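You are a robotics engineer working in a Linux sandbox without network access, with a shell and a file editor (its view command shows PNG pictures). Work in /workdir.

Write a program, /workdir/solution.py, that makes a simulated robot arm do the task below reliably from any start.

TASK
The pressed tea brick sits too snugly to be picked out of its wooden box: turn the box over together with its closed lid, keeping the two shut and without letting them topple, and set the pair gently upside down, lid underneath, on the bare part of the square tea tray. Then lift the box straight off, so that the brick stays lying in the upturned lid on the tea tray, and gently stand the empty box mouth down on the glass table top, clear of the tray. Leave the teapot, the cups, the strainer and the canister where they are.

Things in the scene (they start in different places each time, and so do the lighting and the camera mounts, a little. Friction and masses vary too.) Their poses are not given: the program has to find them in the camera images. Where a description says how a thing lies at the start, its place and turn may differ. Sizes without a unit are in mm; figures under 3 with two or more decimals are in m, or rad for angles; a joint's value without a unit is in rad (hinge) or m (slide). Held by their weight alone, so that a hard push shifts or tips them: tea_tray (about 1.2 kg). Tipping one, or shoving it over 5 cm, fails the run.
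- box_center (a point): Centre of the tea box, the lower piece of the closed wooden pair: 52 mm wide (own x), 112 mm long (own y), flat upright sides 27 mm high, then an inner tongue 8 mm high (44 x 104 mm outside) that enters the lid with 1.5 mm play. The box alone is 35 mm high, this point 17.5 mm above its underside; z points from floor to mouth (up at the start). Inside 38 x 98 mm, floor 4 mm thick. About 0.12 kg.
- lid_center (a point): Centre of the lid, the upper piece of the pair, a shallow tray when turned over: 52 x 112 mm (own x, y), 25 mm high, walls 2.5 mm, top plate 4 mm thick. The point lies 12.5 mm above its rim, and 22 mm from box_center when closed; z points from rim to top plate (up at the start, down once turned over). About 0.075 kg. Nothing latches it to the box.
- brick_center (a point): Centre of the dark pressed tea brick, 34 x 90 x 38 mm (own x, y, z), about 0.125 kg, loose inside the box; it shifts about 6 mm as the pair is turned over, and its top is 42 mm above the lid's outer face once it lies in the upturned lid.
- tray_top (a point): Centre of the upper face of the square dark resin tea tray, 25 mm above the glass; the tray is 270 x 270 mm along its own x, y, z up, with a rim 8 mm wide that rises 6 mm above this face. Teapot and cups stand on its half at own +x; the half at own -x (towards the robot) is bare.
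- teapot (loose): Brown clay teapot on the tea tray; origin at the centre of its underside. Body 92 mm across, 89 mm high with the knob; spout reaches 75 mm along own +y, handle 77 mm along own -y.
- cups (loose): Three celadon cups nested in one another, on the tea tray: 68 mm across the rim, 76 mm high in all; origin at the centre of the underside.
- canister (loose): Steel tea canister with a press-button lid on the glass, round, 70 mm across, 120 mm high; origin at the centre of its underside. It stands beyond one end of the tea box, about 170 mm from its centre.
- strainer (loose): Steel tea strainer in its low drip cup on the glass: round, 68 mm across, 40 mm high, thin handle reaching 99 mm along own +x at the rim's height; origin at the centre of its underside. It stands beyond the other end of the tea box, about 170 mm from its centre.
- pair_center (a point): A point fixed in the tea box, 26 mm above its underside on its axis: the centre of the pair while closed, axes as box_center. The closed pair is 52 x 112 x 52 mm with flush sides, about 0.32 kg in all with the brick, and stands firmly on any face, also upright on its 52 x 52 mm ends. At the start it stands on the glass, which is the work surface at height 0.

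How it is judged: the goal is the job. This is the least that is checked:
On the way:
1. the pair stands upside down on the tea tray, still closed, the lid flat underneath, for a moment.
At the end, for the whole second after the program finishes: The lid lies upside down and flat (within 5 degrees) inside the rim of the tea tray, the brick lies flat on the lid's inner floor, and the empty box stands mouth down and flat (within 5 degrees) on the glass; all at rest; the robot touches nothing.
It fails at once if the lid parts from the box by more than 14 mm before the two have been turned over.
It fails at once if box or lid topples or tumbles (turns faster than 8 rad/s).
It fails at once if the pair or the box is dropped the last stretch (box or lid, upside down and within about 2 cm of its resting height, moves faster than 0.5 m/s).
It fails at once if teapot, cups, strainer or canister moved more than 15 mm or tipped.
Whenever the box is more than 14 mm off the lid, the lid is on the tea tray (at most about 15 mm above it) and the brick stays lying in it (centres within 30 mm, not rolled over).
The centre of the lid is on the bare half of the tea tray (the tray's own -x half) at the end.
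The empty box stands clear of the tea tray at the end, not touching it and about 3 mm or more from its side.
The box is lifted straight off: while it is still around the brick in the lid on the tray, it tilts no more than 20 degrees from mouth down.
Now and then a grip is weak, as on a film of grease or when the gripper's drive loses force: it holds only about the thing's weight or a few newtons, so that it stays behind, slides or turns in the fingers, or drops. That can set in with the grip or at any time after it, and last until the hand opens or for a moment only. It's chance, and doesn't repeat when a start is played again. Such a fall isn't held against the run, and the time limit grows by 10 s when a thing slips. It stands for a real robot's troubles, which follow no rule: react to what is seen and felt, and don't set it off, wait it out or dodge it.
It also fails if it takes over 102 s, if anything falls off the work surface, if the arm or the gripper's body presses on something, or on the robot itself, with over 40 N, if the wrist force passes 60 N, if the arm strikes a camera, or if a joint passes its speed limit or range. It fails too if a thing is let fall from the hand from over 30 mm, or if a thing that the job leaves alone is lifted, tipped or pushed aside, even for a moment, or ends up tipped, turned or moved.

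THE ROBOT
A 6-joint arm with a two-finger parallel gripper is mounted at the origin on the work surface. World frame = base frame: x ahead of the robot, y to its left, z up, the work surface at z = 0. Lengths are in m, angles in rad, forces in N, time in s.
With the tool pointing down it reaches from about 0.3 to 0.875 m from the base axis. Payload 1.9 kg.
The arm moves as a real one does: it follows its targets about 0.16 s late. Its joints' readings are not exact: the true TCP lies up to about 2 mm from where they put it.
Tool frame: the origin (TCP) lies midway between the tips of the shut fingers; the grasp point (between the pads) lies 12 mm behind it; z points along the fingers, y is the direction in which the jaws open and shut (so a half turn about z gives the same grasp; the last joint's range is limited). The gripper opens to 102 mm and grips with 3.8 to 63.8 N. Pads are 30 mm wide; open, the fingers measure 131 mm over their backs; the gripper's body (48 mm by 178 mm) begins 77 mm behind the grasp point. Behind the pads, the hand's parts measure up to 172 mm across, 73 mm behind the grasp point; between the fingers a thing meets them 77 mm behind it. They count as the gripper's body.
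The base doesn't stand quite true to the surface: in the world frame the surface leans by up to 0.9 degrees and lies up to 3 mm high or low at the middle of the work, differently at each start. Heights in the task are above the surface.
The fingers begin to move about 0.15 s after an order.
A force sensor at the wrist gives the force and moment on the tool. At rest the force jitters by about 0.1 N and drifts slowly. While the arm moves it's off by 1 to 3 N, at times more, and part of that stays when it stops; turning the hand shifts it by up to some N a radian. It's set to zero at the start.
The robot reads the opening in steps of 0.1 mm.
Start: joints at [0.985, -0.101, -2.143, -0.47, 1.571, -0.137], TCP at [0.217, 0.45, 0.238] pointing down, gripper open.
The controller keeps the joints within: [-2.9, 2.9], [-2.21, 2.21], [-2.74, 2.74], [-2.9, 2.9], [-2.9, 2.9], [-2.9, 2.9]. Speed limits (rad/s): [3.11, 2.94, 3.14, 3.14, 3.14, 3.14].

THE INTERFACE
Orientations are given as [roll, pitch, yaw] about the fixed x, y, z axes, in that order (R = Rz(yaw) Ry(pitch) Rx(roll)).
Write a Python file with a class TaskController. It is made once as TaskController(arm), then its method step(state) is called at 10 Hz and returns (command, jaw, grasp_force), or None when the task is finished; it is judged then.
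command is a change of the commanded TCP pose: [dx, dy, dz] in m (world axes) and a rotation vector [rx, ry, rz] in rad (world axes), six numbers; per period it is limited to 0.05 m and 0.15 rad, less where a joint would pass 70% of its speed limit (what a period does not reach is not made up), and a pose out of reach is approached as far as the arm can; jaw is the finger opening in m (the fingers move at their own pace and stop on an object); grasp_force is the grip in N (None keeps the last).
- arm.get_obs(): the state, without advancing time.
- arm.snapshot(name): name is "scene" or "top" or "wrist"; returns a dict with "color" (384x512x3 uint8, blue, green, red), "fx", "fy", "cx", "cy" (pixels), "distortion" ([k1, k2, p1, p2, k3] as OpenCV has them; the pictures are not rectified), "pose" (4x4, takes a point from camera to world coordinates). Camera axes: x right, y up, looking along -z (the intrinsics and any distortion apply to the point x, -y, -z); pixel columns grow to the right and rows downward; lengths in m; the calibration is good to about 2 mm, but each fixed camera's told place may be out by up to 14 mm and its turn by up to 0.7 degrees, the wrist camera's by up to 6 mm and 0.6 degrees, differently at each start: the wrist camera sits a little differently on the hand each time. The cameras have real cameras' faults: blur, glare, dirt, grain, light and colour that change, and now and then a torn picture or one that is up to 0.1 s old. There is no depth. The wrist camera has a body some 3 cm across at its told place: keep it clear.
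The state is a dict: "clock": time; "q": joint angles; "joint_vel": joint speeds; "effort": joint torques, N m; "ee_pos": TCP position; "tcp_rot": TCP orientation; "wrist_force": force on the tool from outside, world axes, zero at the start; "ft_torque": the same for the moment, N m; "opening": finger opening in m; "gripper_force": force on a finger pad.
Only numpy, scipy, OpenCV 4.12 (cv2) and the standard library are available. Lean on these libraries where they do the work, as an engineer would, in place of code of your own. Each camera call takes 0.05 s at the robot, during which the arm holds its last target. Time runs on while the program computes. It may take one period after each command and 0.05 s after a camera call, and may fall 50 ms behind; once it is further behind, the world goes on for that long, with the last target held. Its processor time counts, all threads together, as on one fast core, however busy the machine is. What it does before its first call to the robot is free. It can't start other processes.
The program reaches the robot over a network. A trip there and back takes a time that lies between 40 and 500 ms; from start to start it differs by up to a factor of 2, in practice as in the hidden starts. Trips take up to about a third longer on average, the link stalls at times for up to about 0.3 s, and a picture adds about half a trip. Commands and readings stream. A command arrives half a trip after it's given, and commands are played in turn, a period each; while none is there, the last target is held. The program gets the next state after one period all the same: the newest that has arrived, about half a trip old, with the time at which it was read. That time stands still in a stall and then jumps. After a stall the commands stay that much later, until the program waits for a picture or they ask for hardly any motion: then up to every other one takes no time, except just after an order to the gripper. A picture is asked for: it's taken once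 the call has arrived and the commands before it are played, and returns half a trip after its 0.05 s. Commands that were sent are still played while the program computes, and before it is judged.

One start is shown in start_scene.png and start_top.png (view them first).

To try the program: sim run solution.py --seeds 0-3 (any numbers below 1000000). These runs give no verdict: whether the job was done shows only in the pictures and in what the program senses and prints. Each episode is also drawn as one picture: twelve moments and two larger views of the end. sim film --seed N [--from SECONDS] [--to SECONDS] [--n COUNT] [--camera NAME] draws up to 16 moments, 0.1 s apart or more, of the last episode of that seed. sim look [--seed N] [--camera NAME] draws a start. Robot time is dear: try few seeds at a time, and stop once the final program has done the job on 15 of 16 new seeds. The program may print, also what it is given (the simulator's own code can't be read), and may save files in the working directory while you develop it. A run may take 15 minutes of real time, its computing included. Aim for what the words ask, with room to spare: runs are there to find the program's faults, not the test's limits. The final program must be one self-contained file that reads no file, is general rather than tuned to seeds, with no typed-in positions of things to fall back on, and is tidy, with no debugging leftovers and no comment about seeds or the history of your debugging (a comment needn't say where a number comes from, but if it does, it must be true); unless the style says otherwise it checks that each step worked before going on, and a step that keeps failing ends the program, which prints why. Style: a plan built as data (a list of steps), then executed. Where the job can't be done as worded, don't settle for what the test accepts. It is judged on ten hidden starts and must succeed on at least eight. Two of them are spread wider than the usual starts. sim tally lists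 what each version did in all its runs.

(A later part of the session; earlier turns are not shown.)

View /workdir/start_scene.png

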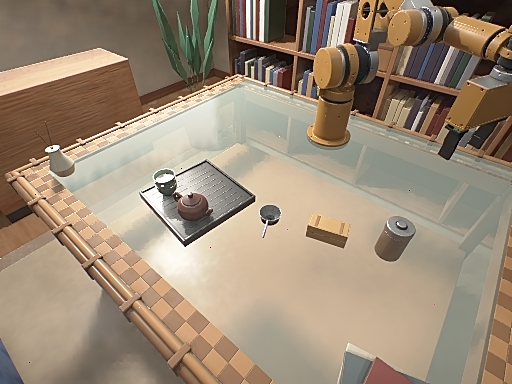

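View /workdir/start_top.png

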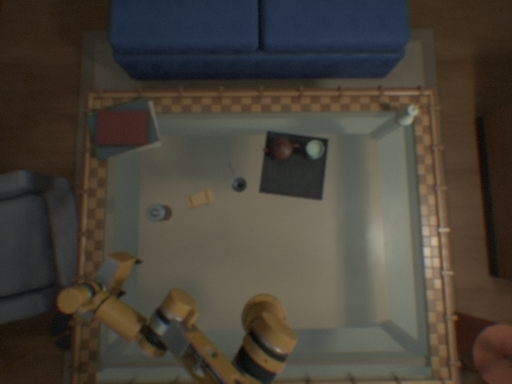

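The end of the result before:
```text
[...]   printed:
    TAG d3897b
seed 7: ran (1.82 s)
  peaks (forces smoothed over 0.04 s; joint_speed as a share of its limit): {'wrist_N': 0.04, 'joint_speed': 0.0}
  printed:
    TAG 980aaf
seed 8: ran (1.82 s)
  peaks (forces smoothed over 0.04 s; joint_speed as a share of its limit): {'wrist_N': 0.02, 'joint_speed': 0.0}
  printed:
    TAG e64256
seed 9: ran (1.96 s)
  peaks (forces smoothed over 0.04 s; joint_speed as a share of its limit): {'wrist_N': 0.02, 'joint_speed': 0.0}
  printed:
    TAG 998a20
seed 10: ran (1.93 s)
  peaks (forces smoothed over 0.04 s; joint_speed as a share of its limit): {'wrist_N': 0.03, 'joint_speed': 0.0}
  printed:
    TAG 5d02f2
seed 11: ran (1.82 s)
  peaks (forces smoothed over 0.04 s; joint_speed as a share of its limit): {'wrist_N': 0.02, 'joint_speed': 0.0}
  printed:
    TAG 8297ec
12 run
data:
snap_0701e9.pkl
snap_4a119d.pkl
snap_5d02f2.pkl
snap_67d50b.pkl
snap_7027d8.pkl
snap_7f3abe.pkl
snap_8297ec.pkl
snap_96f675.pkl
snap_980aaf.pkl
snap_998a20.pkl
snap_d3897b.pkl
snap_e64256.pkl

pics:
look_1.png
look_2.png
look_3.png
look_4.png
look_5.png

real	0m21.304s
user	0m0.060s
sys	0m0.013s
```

```bash
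cd /workdir/data; i=0; for t in 96f675 67d50b 7027d8 4a119d 7f3abe 0701e9 d3897b 980aaf e64256 998a20 5d02f2 8297ec; do mv snap_$t.pkl start_$i.pkl; i=$((i+1)); done; cd ..; cat > dev/ortho.py <<'E'
import pickle,cv2,numpy as np
def proj(c,P):
    T=c['pose']; p=(P-T[:3,3])@T[:3,:3]; x=p[...,0]/-p[...,2]; y=p[...,1]/p[...,2]
    k1,k2,_,_,k3=c['distortion']; r=x*x+y*y; f=1+k1*r+k2*r*r+k3*r**3
    return np.stack([c['fx']*x*f+c['cx'],c['fy']*y*f+c['cy']],-1)
def ortho(c,z,res=0.003):
    X,Y=np.meshgrid(np.arange(1.0,0.1,-res),np.arange(0.7,-0.7,-res),indexing='ij')
    uv=proj(c,np.stack([X,Y,X*0+z],-1)).astype(np.float32)
    return cv2.remap(c['color'],uv[...,0],uv[...,1],cv2.INTER_LINEAR)
if __name__=='__main__':
  for n in ('top','scene'):
    ims=[ortho(pickle.load(open(f'data/start_{i}.pkl','rb'))[n],0.03) for i in range(12)]
    cv2.imwrite(f'm_{n}.png',np.vstack([np.hstack(ims[i:i+3]) for i in range(0,12,3)]))
E
python3 dev/ortho.py
```

View /workdir/m_top.png

View /workdir/m_scene.png

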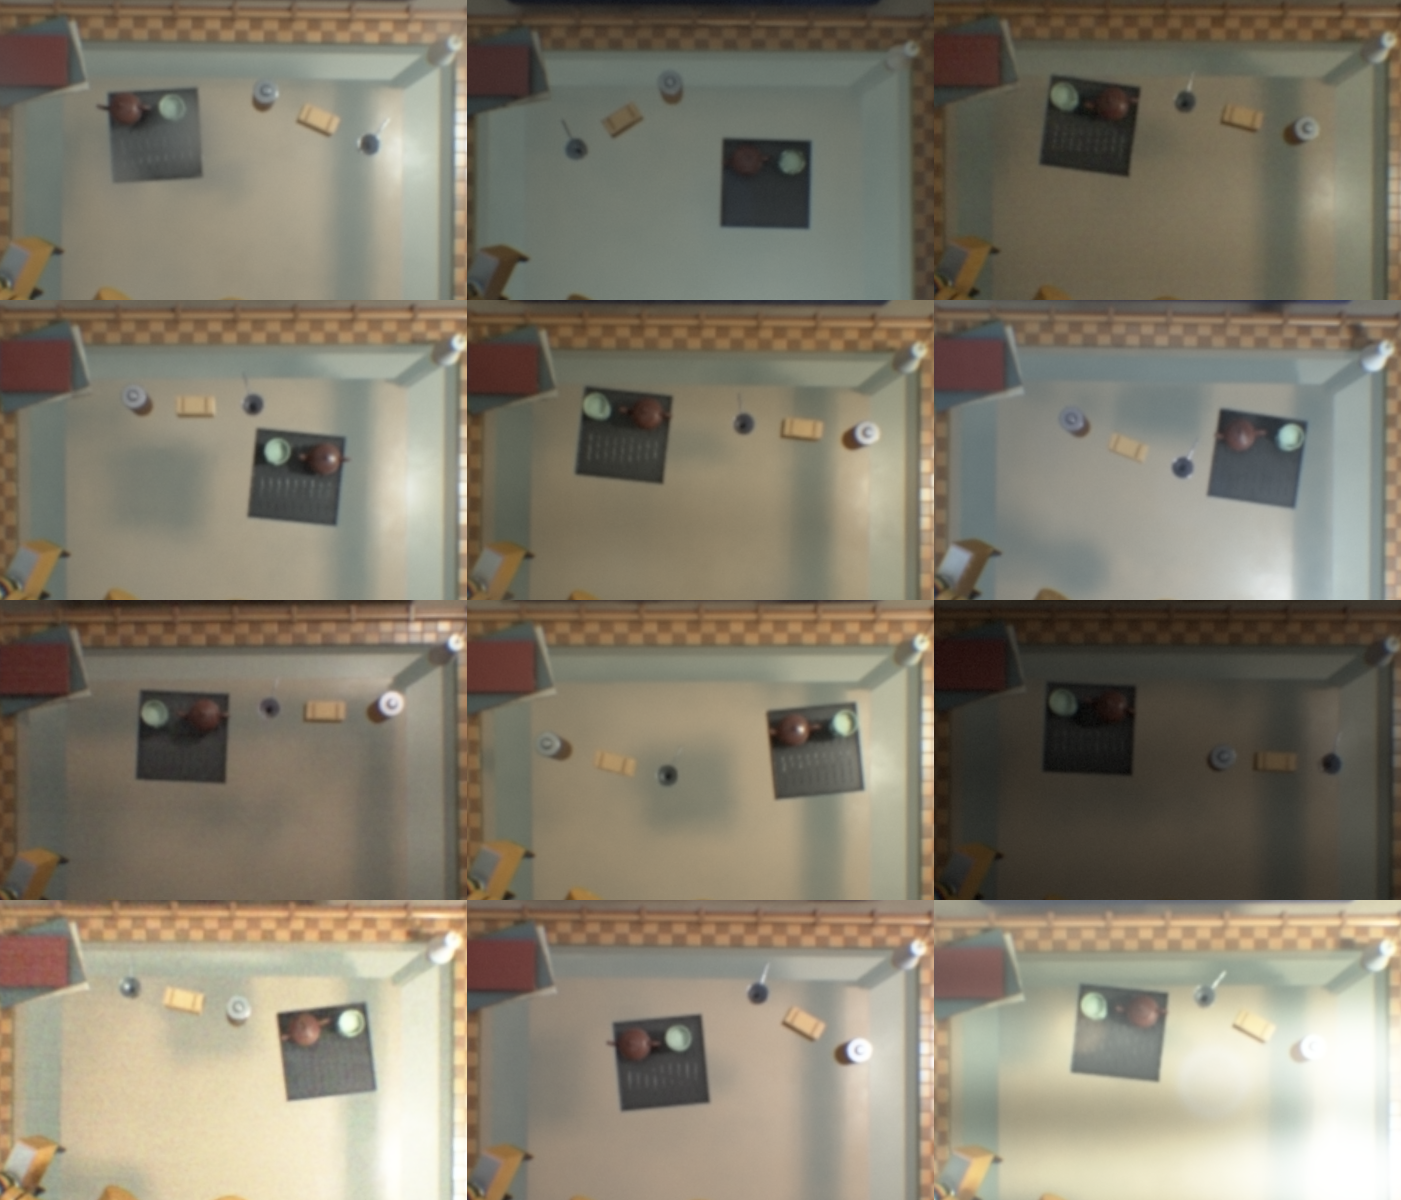

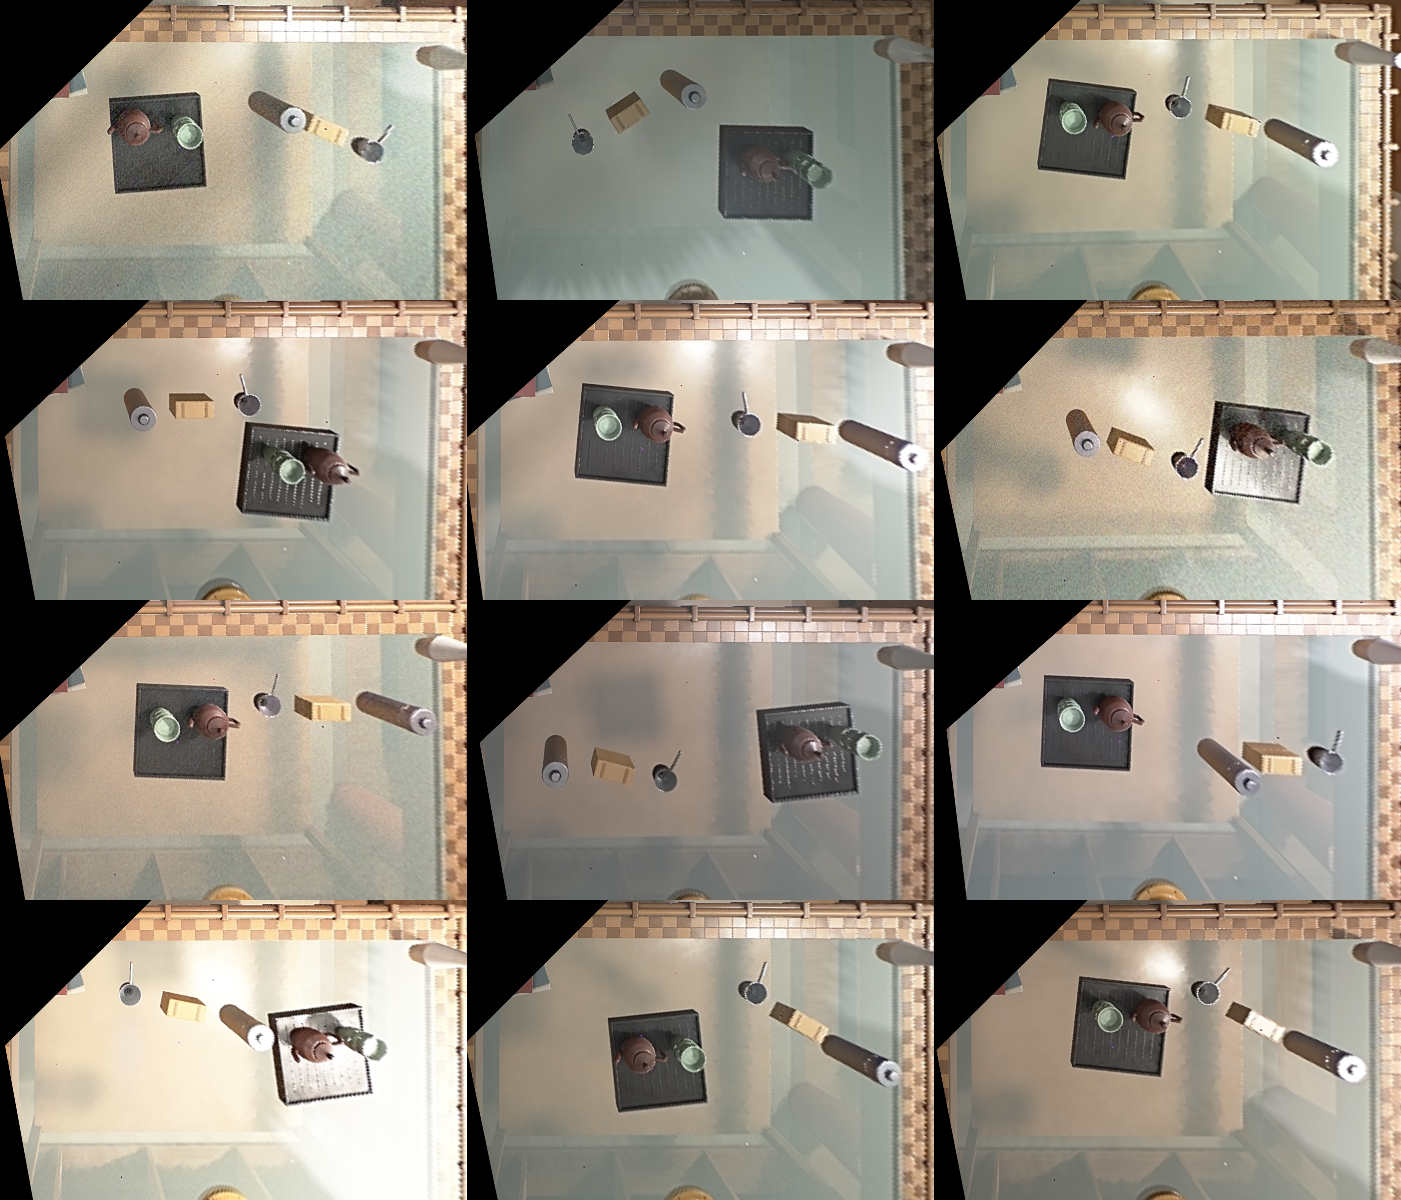

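```bash
cd /workdir; cat > dev/feat.py <<'E'
import sys; sys.path.insert(0,'dev')
from ortho import *
for n in ('top','scene'):
    ims=[]
    for i in range(12):
        o=ortho(pickle.load(open(f'data/start_{i}.pkl','rb'))[n],0.04)
        L=np.log(cv2.GaussianBlur(o.astype(np.float32),(0,0),1)+8)
        f=(L[...,1]+L[...,2])/2-L[...,0]
        f8=np.clip(f*200+60,0,255).astype(np.uint8)
        bg=cv2.medianBlur(f8,61)
        ims.append(np.clip((f8.astype(float)-bg)*2.5+80,0,255).astype(np.uint8))
    cv2.imwrite(f'm_{n}.png',np.vstack([np.hstack(ims[i:i+3]) for i in range(0,12,3)]))
E
python3 dev/feat.py
```

View /workdir/m_top.png

View /workdir/m_scene.png

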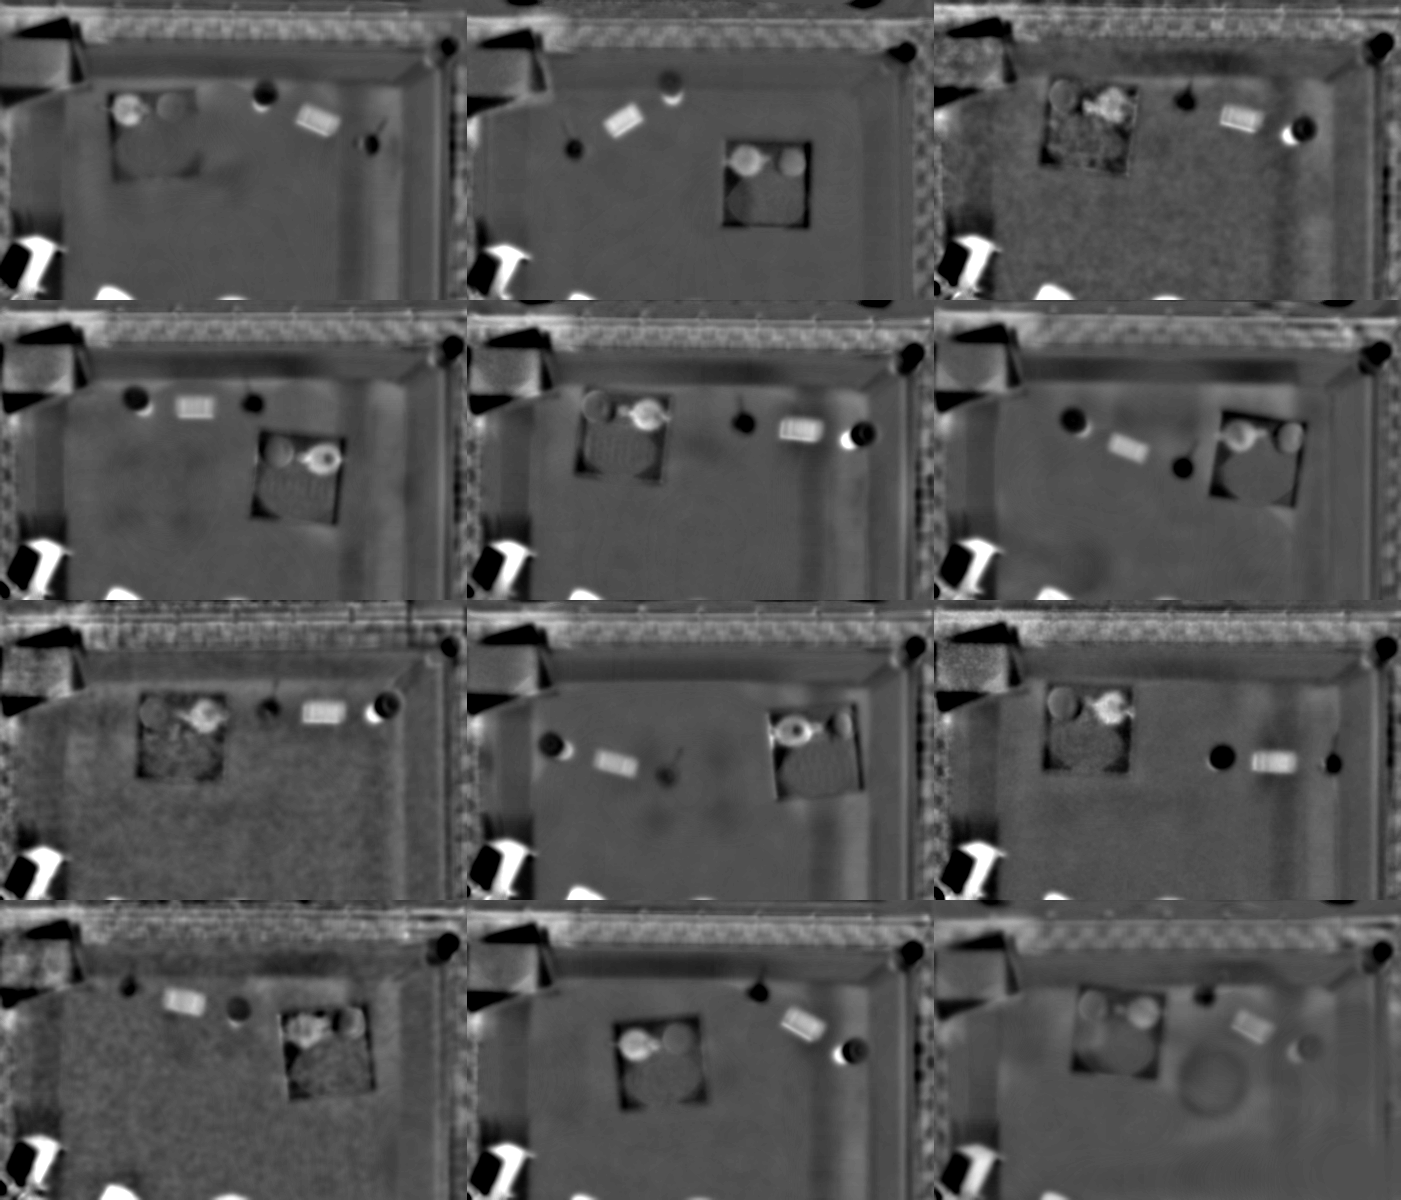

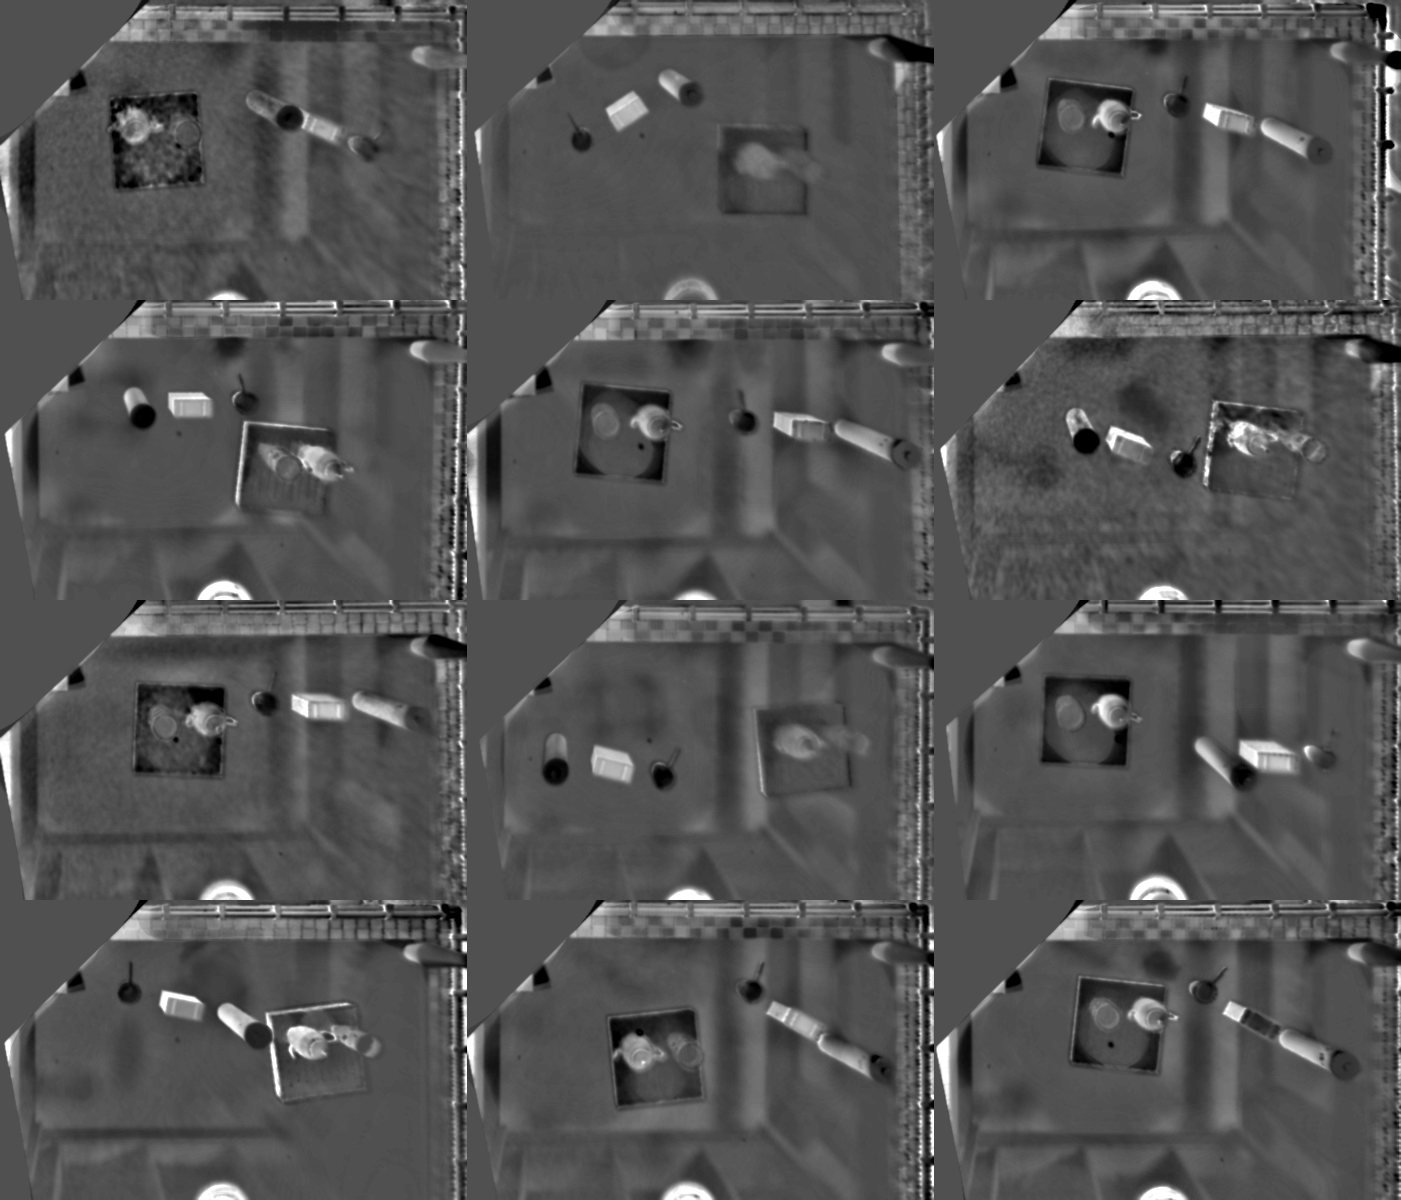

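```bash
cd /workdir; cat > dev/explore.py <<'E'
import pickle, numpy as np
from scipy.spatial.transform import Rotation as Rot
def tool(yaw,tilt):  # camera (+x) towards yaw; positive tilt leans the hand towards the camera's side
    return Rot.from_euler('z',yaw)*Rot.from_euler('y',tilt)*Rot.from_euler('x',np.pi)
class TaskController:
    def __init__(s, arm):
        s.arm=arm; s.log=[]; s.pics=[]; s.jaw=0.102; s.f=20; s.g=s.run(); s.tag=''
    def step(s, st):
        s.st=st
        try: c=next(s.g)
        except StopIteration:
            pickle.dump((s.log,s.pics),open('/workdir/data/explore.pkl','wb')); return None
        s.log.append(dict(st,cp=s.p.copy(),cr=s.r.as_rotvec(),tag=s.tag,jaw=s.jaw))
        return c,s.jaw,s.f
    def go(s,p,r,v=0.25,w=0.9):
        p=np.array(p,float);p0,r0=s.p,s.r; rv=(r*r0.inv()).as_rotvec()
        n=int(max(np.linalg.norm(p-p0)/v,np.linalg.norm(rv)/w)*15)+2
        for k in range(1,n+1):
            u=k/n;u=u*u*(3-2*u)
            yield from s.to(p0+u*(p-p0),Rot.from_rotvec(u*rv)*r0)
    def to(s,p,r):
        c=np.r_[p-s.p,(r*s.r.inv()).as_rotvec()]; s.p,s.r=p,r; yield c
    def wait(s,n):
        for _ in range(n): yield np.zeros(6)
    def snap(s,tag,cams=('wrist',)):
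        yield from s.wait(4)
        for c in cams: s.pics.append((tag,c,s.arm.snapshot(c),s.arm.get_obs()))
    def grasp(s,g,r,**k): yield from s.go(np.array(g)+r.apply([0,0,.012]),r,**k)
    def run(s):
        s.p=np.array(s.st['ee_pos']); s.r=Rot.from_euler('xyz',s.st['tcp_rot'])
        b=np.array([.683,.117,.030]); Y=np.pi/2
        yield from s.grasp(b+[0,0,.2],tool(Y,0)); yield from s.snap('high')
        yield from s.grasp(b+[0,0,.1],tool(Y,0)); yield from s.snap('low')
        r=tool(Y,-np.pi/4)
        yield from s.grasp(b+r.apply([0,0,-.1]),r); yield from s.snap('pre',('wrist','scene'))
        yield from s.grasp(b,r,v=.1); yield from s.snap('at',('wrist','scene'))
        s.tag='close'; s.jaw=0.03; yield from s.wait(15); yield from s.snap('closed')
        s.tag='lift'; yield from s.grasp(b+[0,0,.012],r,v=.05); yield from s.snap('lifted')
        s.tag='carry'; c=np.array([.48,.15,0])
        yield from s.grasp(c+[0,0,.05],r,v=.12)
        s.tag='turn'
        yield from s.grasp(c+[0,0,.078],tool(Y,-.3)); yield from s.snap('mid')
        r=tool(Y,np.pi/4)
        yield from s.grasp(c+[0,0,.07],r); yield from s.snap('stand',('wrist','scene'))
        s.tag='down'; f0=s.st['wrist_force'][2]
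        for k in range(45):
            yield from s.to(s.p-[0,0,.0005],s.r)
            if s.st['wrist_force'][2]-f0>8: break
        s.tag='touch'; yield from s.wait(8); yield from s.snap('touch')
        s.tag='open'; s.jaw=.09; yield from s.wait(10); yield from s.snap('open')
        g=s.p-s.r.apply([0,0,.012]); s.tag='swing'
        yield from s.grasp(g+[0,0,.01],tool(Y,0)); yield from s.snap('swing')
        r=tool(Y,-np.pi/4); g=g+[0,-.007,0]
        yield from s.grasp(g,r); yield from s.snap('at2',('wrist','scene'))
        s.tag='close'; s.jaw=0.03; yield from s.wait(15); yield from s.snap('closed2')
        s.tag='carry'; yield from s.grasp(g+[0,0,.045],r,v=.08)
        c=np.array([.395,-.185,0])
        yield from s.grasp(c+[0,0,.1],r,v=.15); yield from s.snap('overtray',('wrist','scene'))
        s.tag='turn'
        r=tool(Y,np.pi/4)
        yield from s.grasp(c+[0,0,.098],tool(Y,0.1)); yield from s.grasp(c+[0,0,.066],r); yield from s.snap('over',('wrist','scene'))
        s.tag='down'; f0=s.st['wrist_force'][2]
        for k in range(45):
            yield from s.to(s.p-[0,0,.0005],s.r)
            if s.st['wrist_force'][2]-f0>8: break
        s.tag='touch'; yield from s.wait(8); yield from s.snap('touch')
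        s.tag='open'; s.jaw=.075; yield from s.wait(10); yield from s.snap('open')
        g=s.p-s.r.apply([0,0,.012]); s.tag='swing'; r=tool(Y,0)
        yield from s.grasp(g+[0,0,.1],r); yield from s.snap('above',('wrist','scene'))
        yield from s.grasp(g+[0,0,.016],r,v=.1); 
        s.tag='close'; s.jaw=0.03; yield from s.wait(10); yield from s.snap('closed3')
        s.tag='lift';yield from s.grasp(g+[0,0,.07],r,v=.05); yield from s.snap('off',('wrist','scene','top'))
        s.tag='carry'; yield from s.grasp([.45,.15,.085],tool(0,0)); yield from s.snap('box',('wrist','scene','top'))
        yield from s.grasp([.45,.15,.035],tool(0,0),v=.08)
        s.tag='down'; f0=s.st['wrist_force'][2]
        for k in range(45):
            yield from s.to(s.p-[0,0,.0006],s.r)
            if s.st['wrist_force'][2]-f0>8: break
        s.tag='open'; s.jaw=.102; yield from s.wait(10)
        yield from s.grasp([.45,.15,.15],tool(0,0)); yield from s.snap('end',('wrist','scene','top'))
        yield from s.grasp([.4,-.1,.25],tool(0,.5)); yield from s.snap('lid',('wrist',))
E
time sim run dev/explore.py --seeds 3; ls pics
```

```text
seed 3: ran (72.49 s)
  peaks (forces smoothed over 0.04 s; joint_speed as a share of its limit): {'wrist_N': 35.99, 'joint_speed': 0.42}
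seed 3 drawn, picture: /workdir/pics/film_13_3.png
1 run
film_13_3.png
look_1.png
look_2.png
look_3.png
look_4.png
look_5.png

real	1m49.871s
user	0m0.055s
sys	0m0.015s
```

View /workdir/pics/film_13_3.png

```bash
cd /workdir; cat > dev/sheet.py <<'E'
import pickle,cv2,numpy as np,sys
def sheet(items,path,cols=4):
    ims=[]
    for t,im in items:
        im=im.copy(); cv2.putText(im,t,(5,20),0,.7,(0,255,0),2); ims.append(im)
    while len(ims)%cols: ims.append(ims[0]*0)
    cv2.imwrite(path,np.vstack([np.hstack(ims[i:i+cols]) for i in range(0,len(ims),cols)]))
if __name__=='__main__':
    log,pics=pickle.load(open('data/explore.pkl','rb'))
    w=[(t,s['color']) for t,c,s,o in pics if c=='wrist']
    sheet(w[:12],'m1.png',3); sheet(w[12:],'m2.png',3)
    sheet([(t,s['color']) for t,c,s,o in pics if c!='wrist'],'m3.png')
E
python3 dev/sheet.py
```

View /workdir/m1.png

View /workdir/m2.png

View /workdir/m3.png

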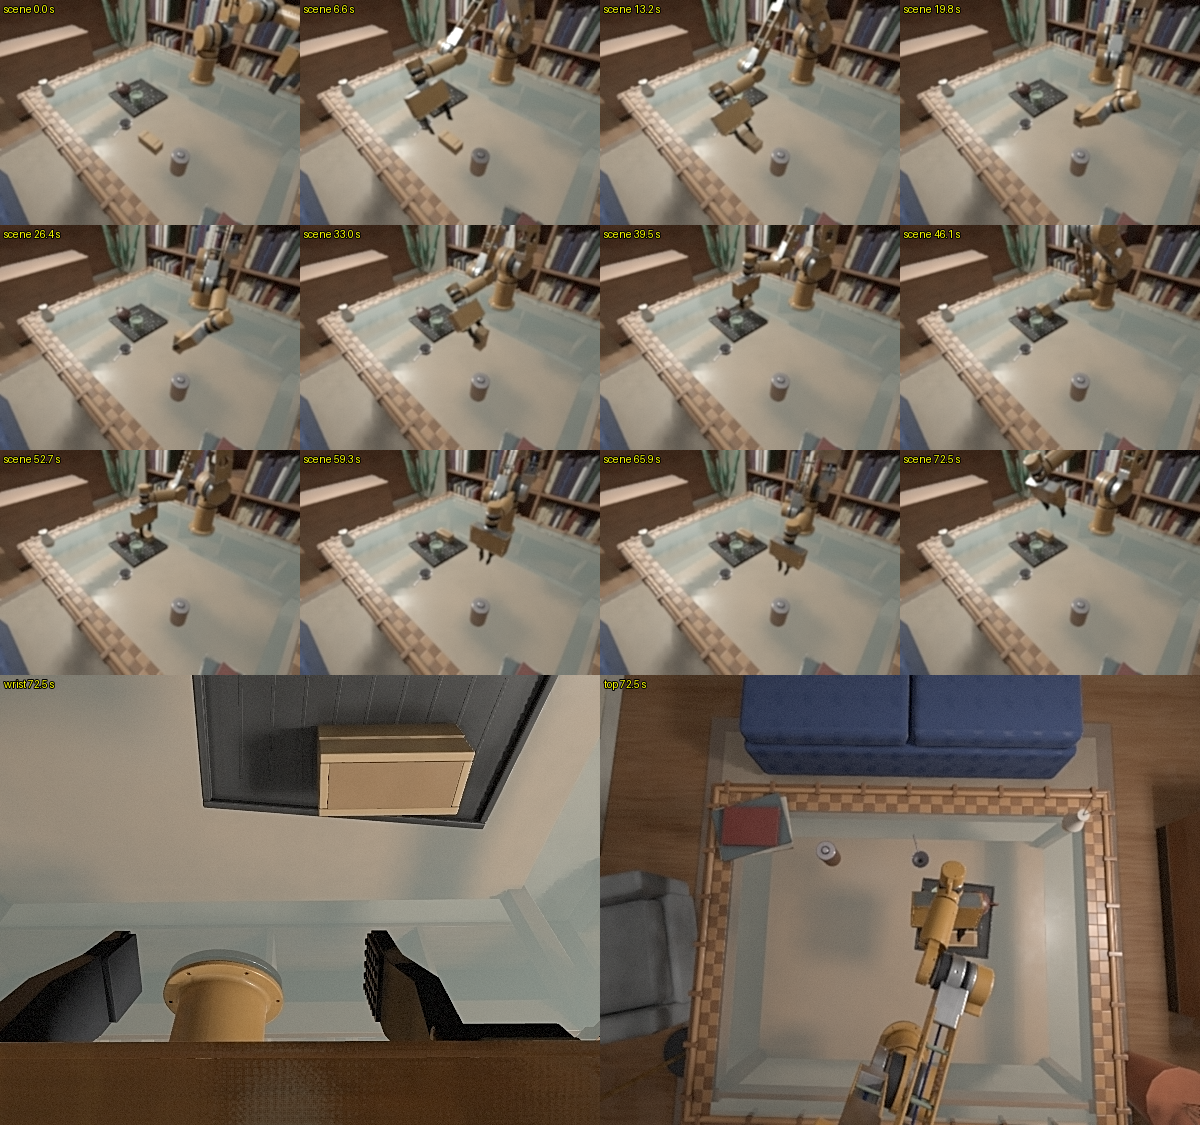

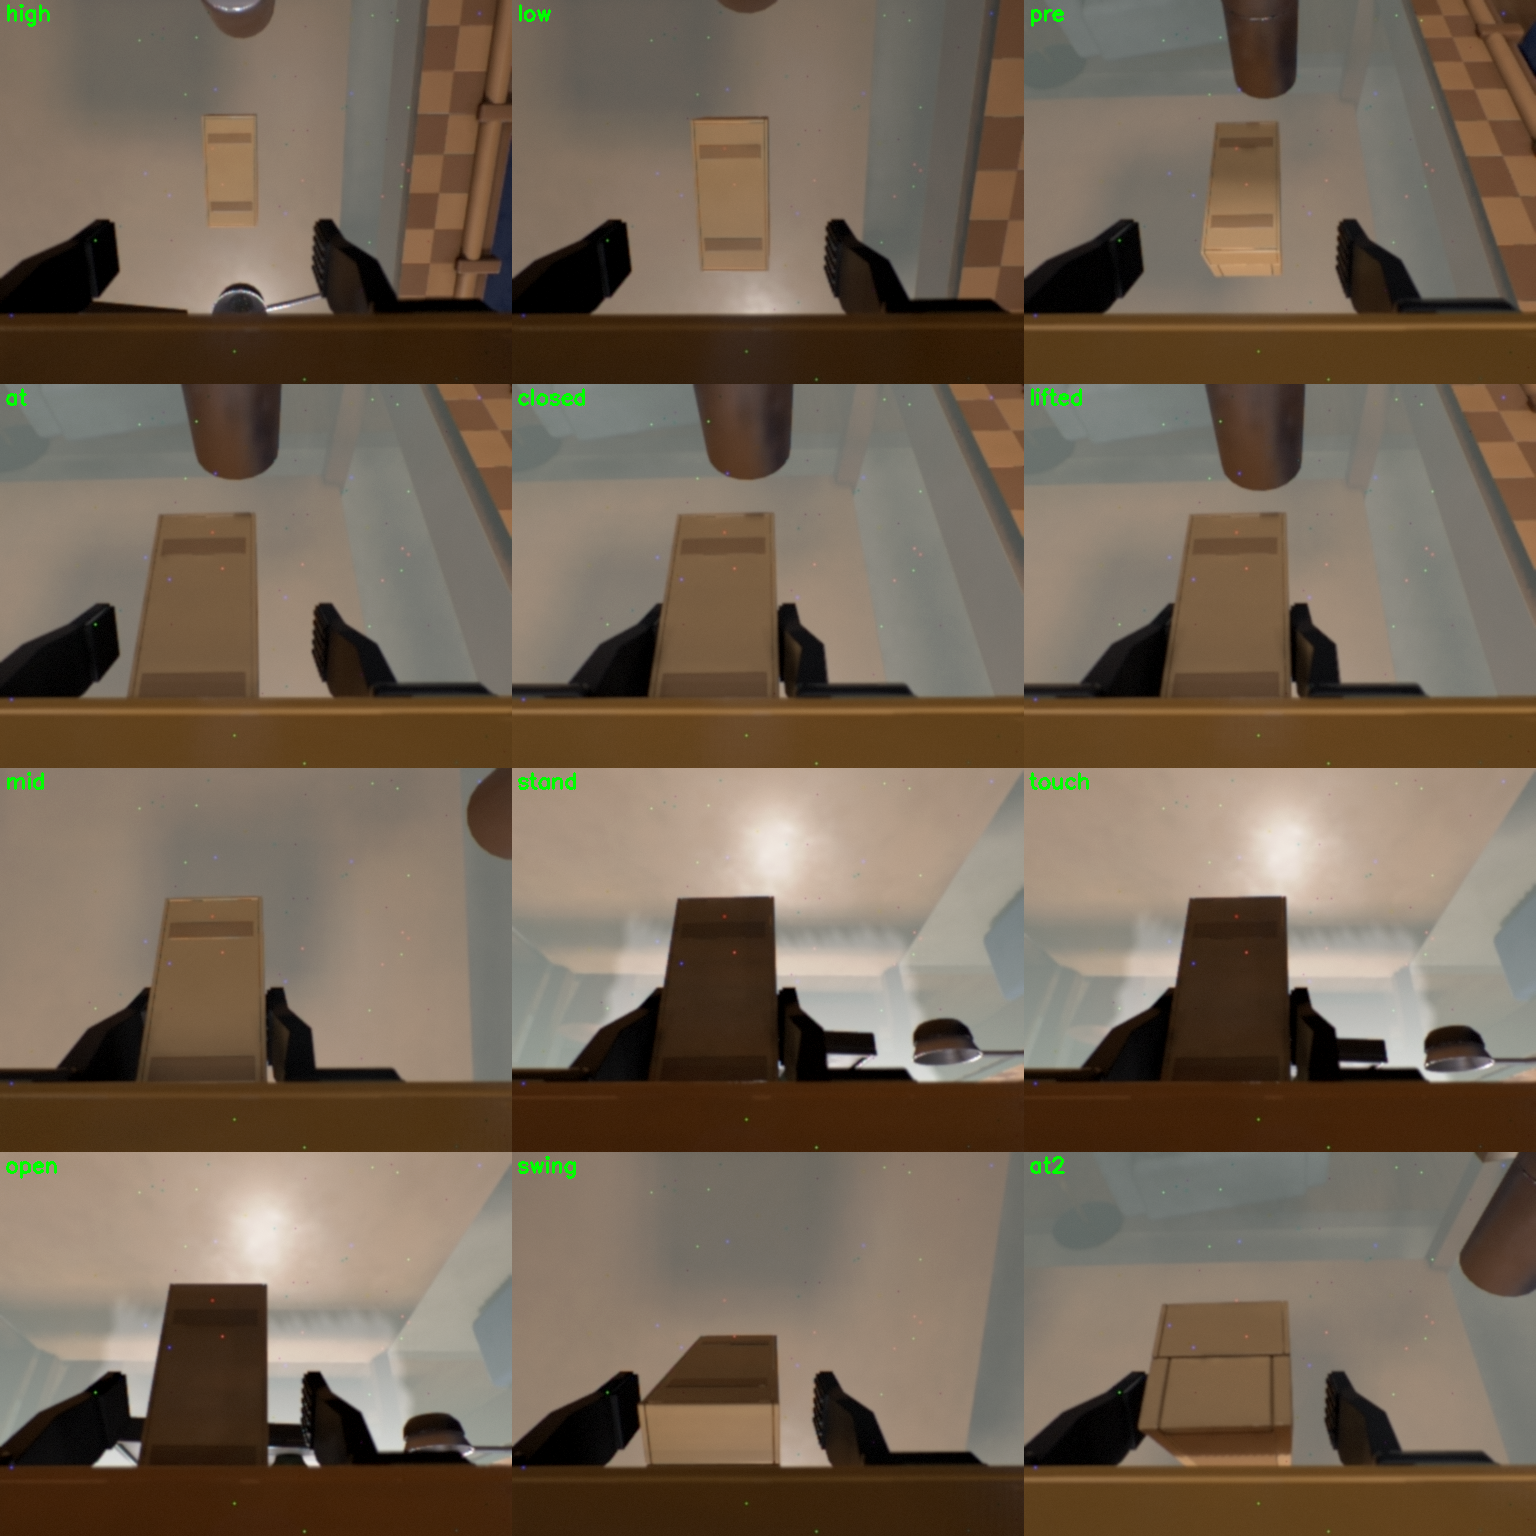

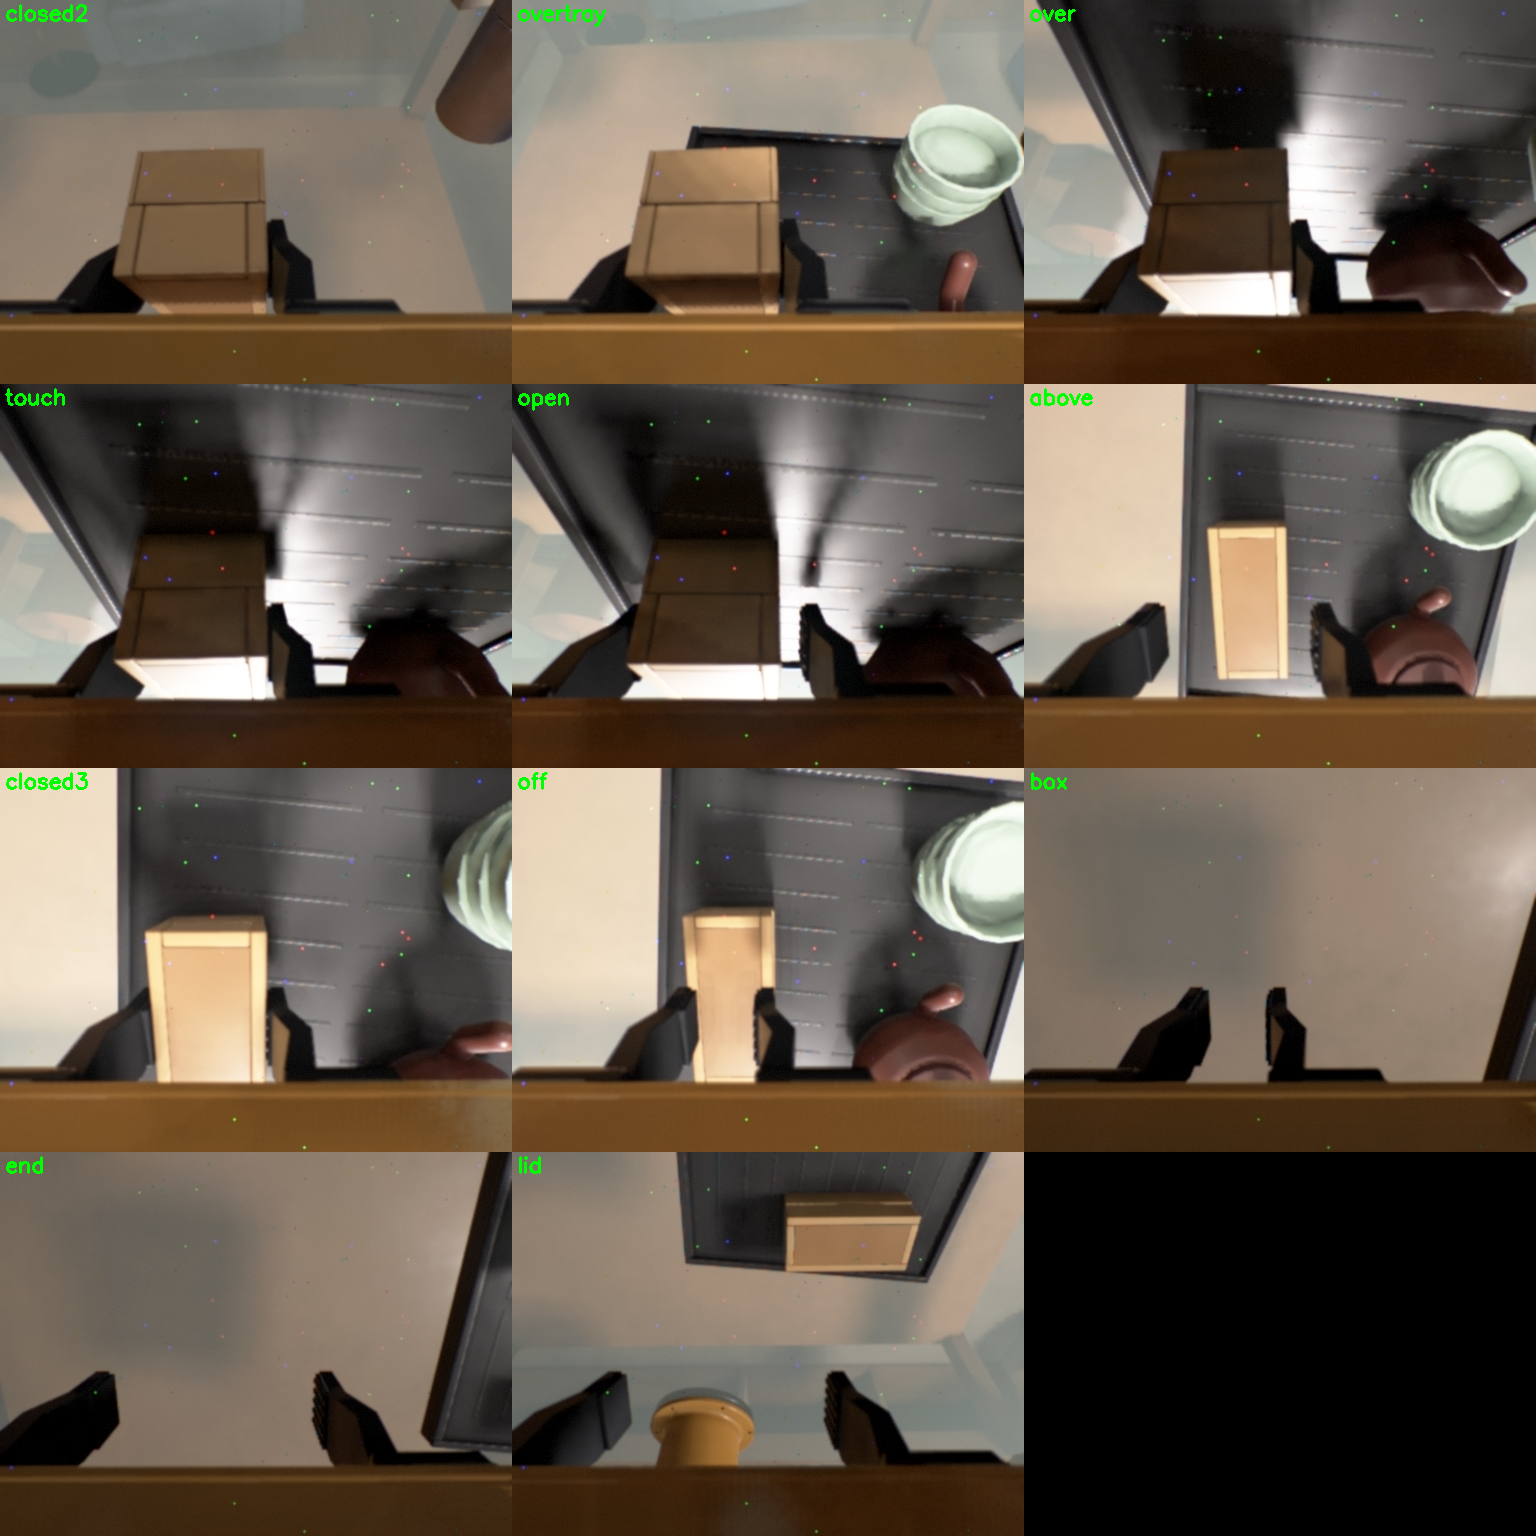

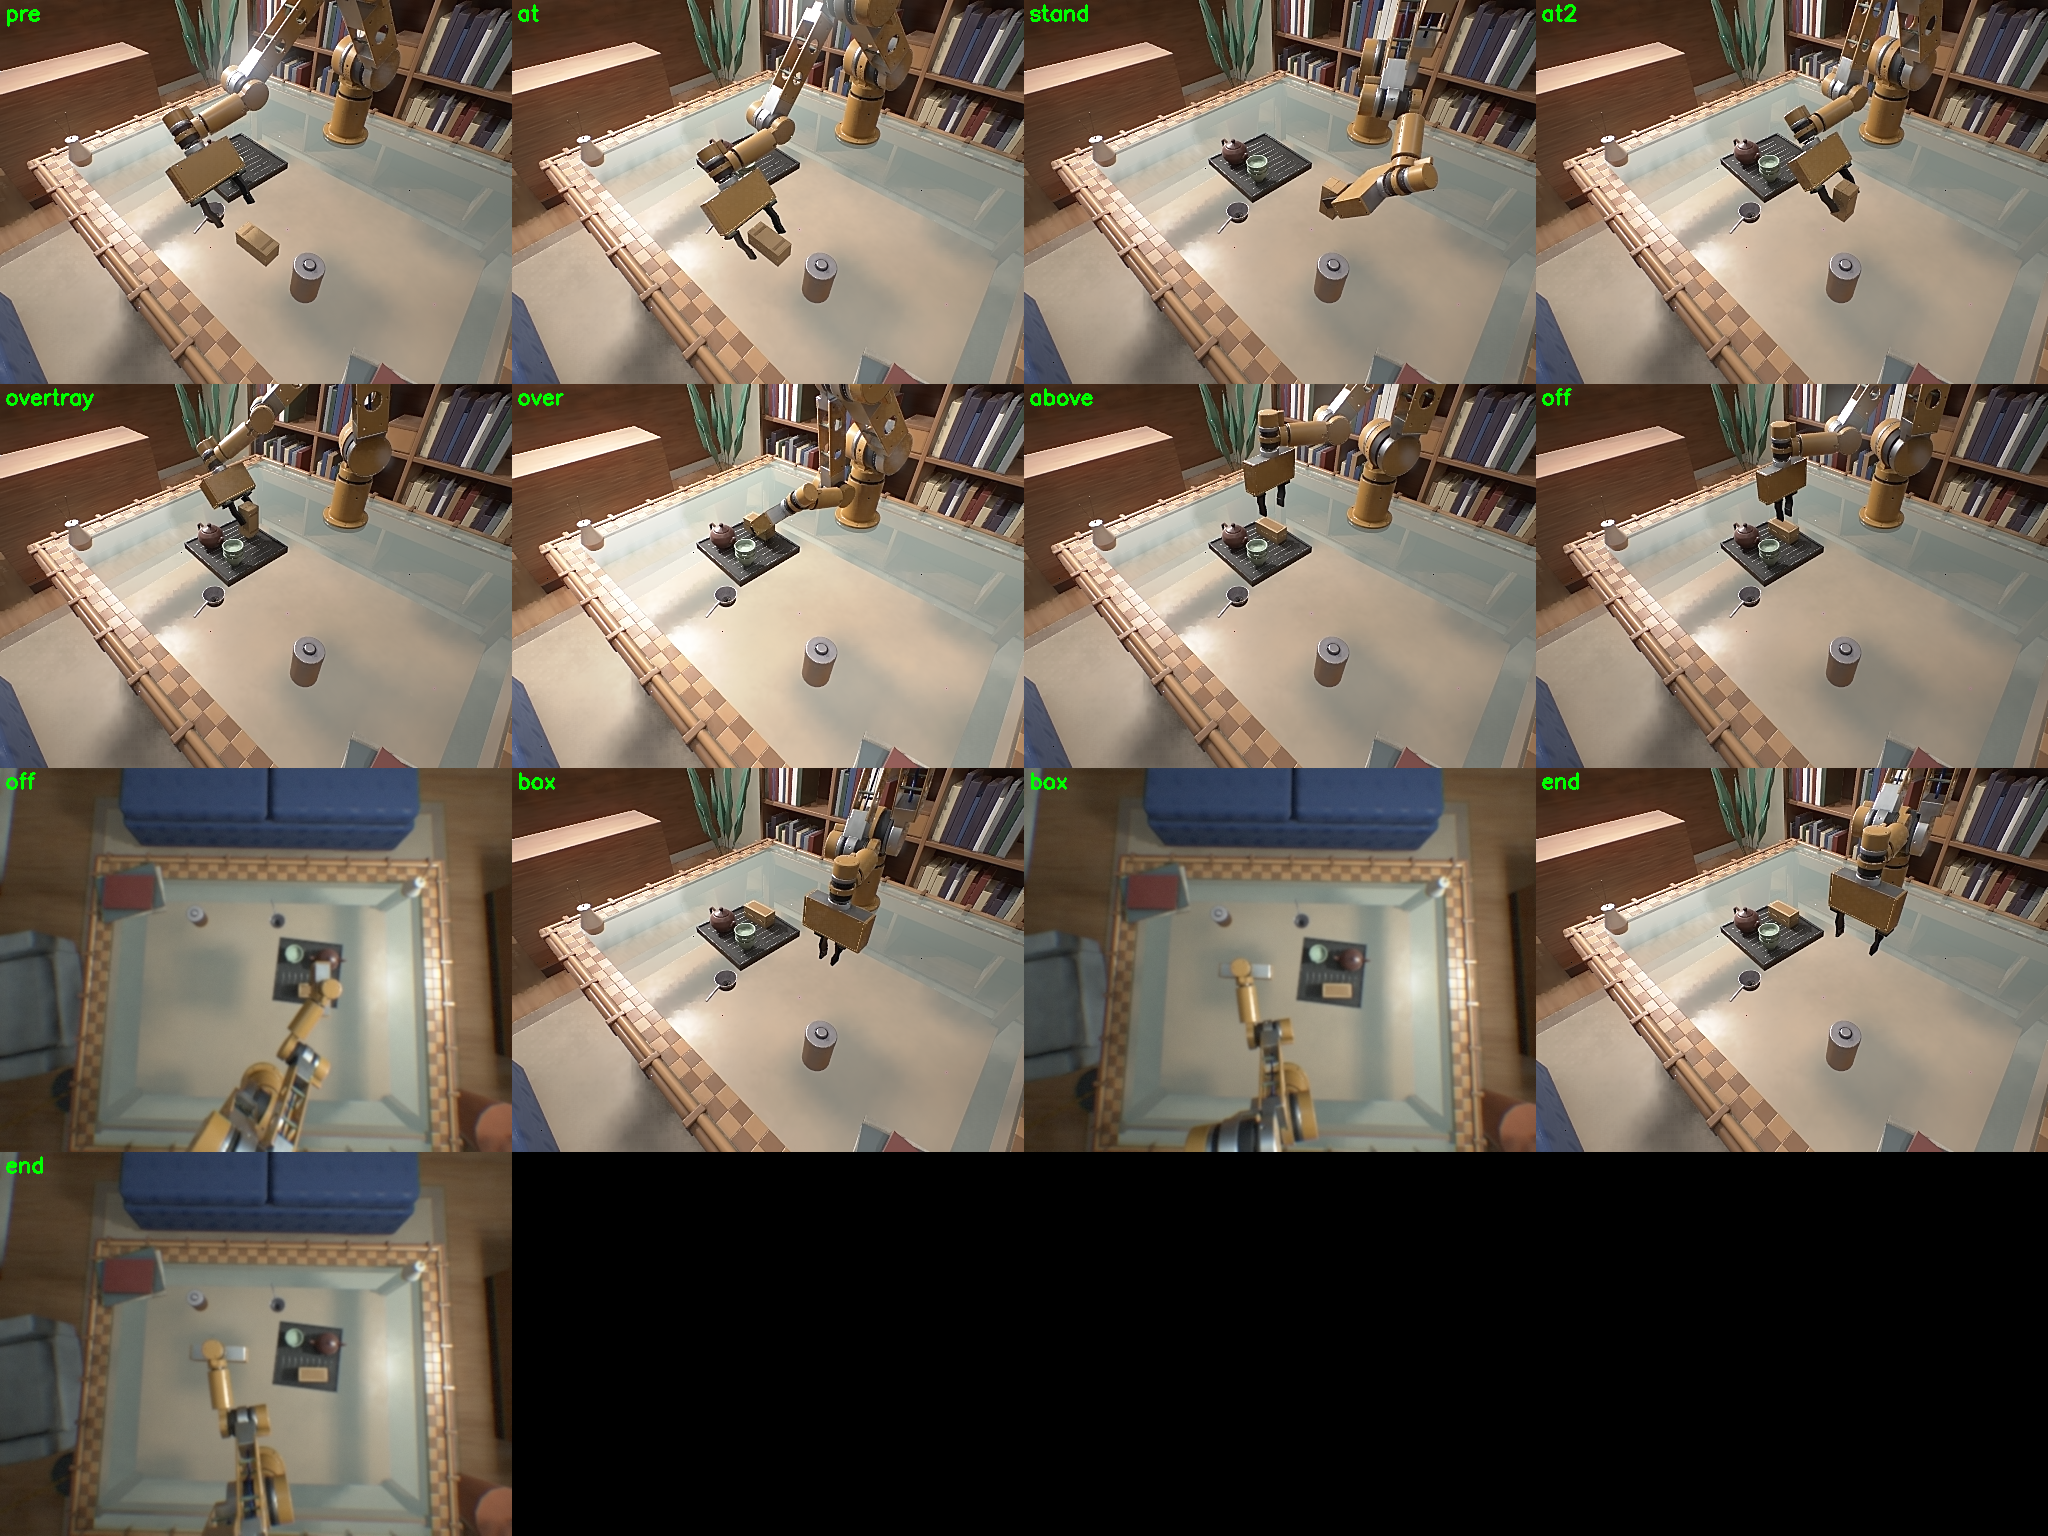

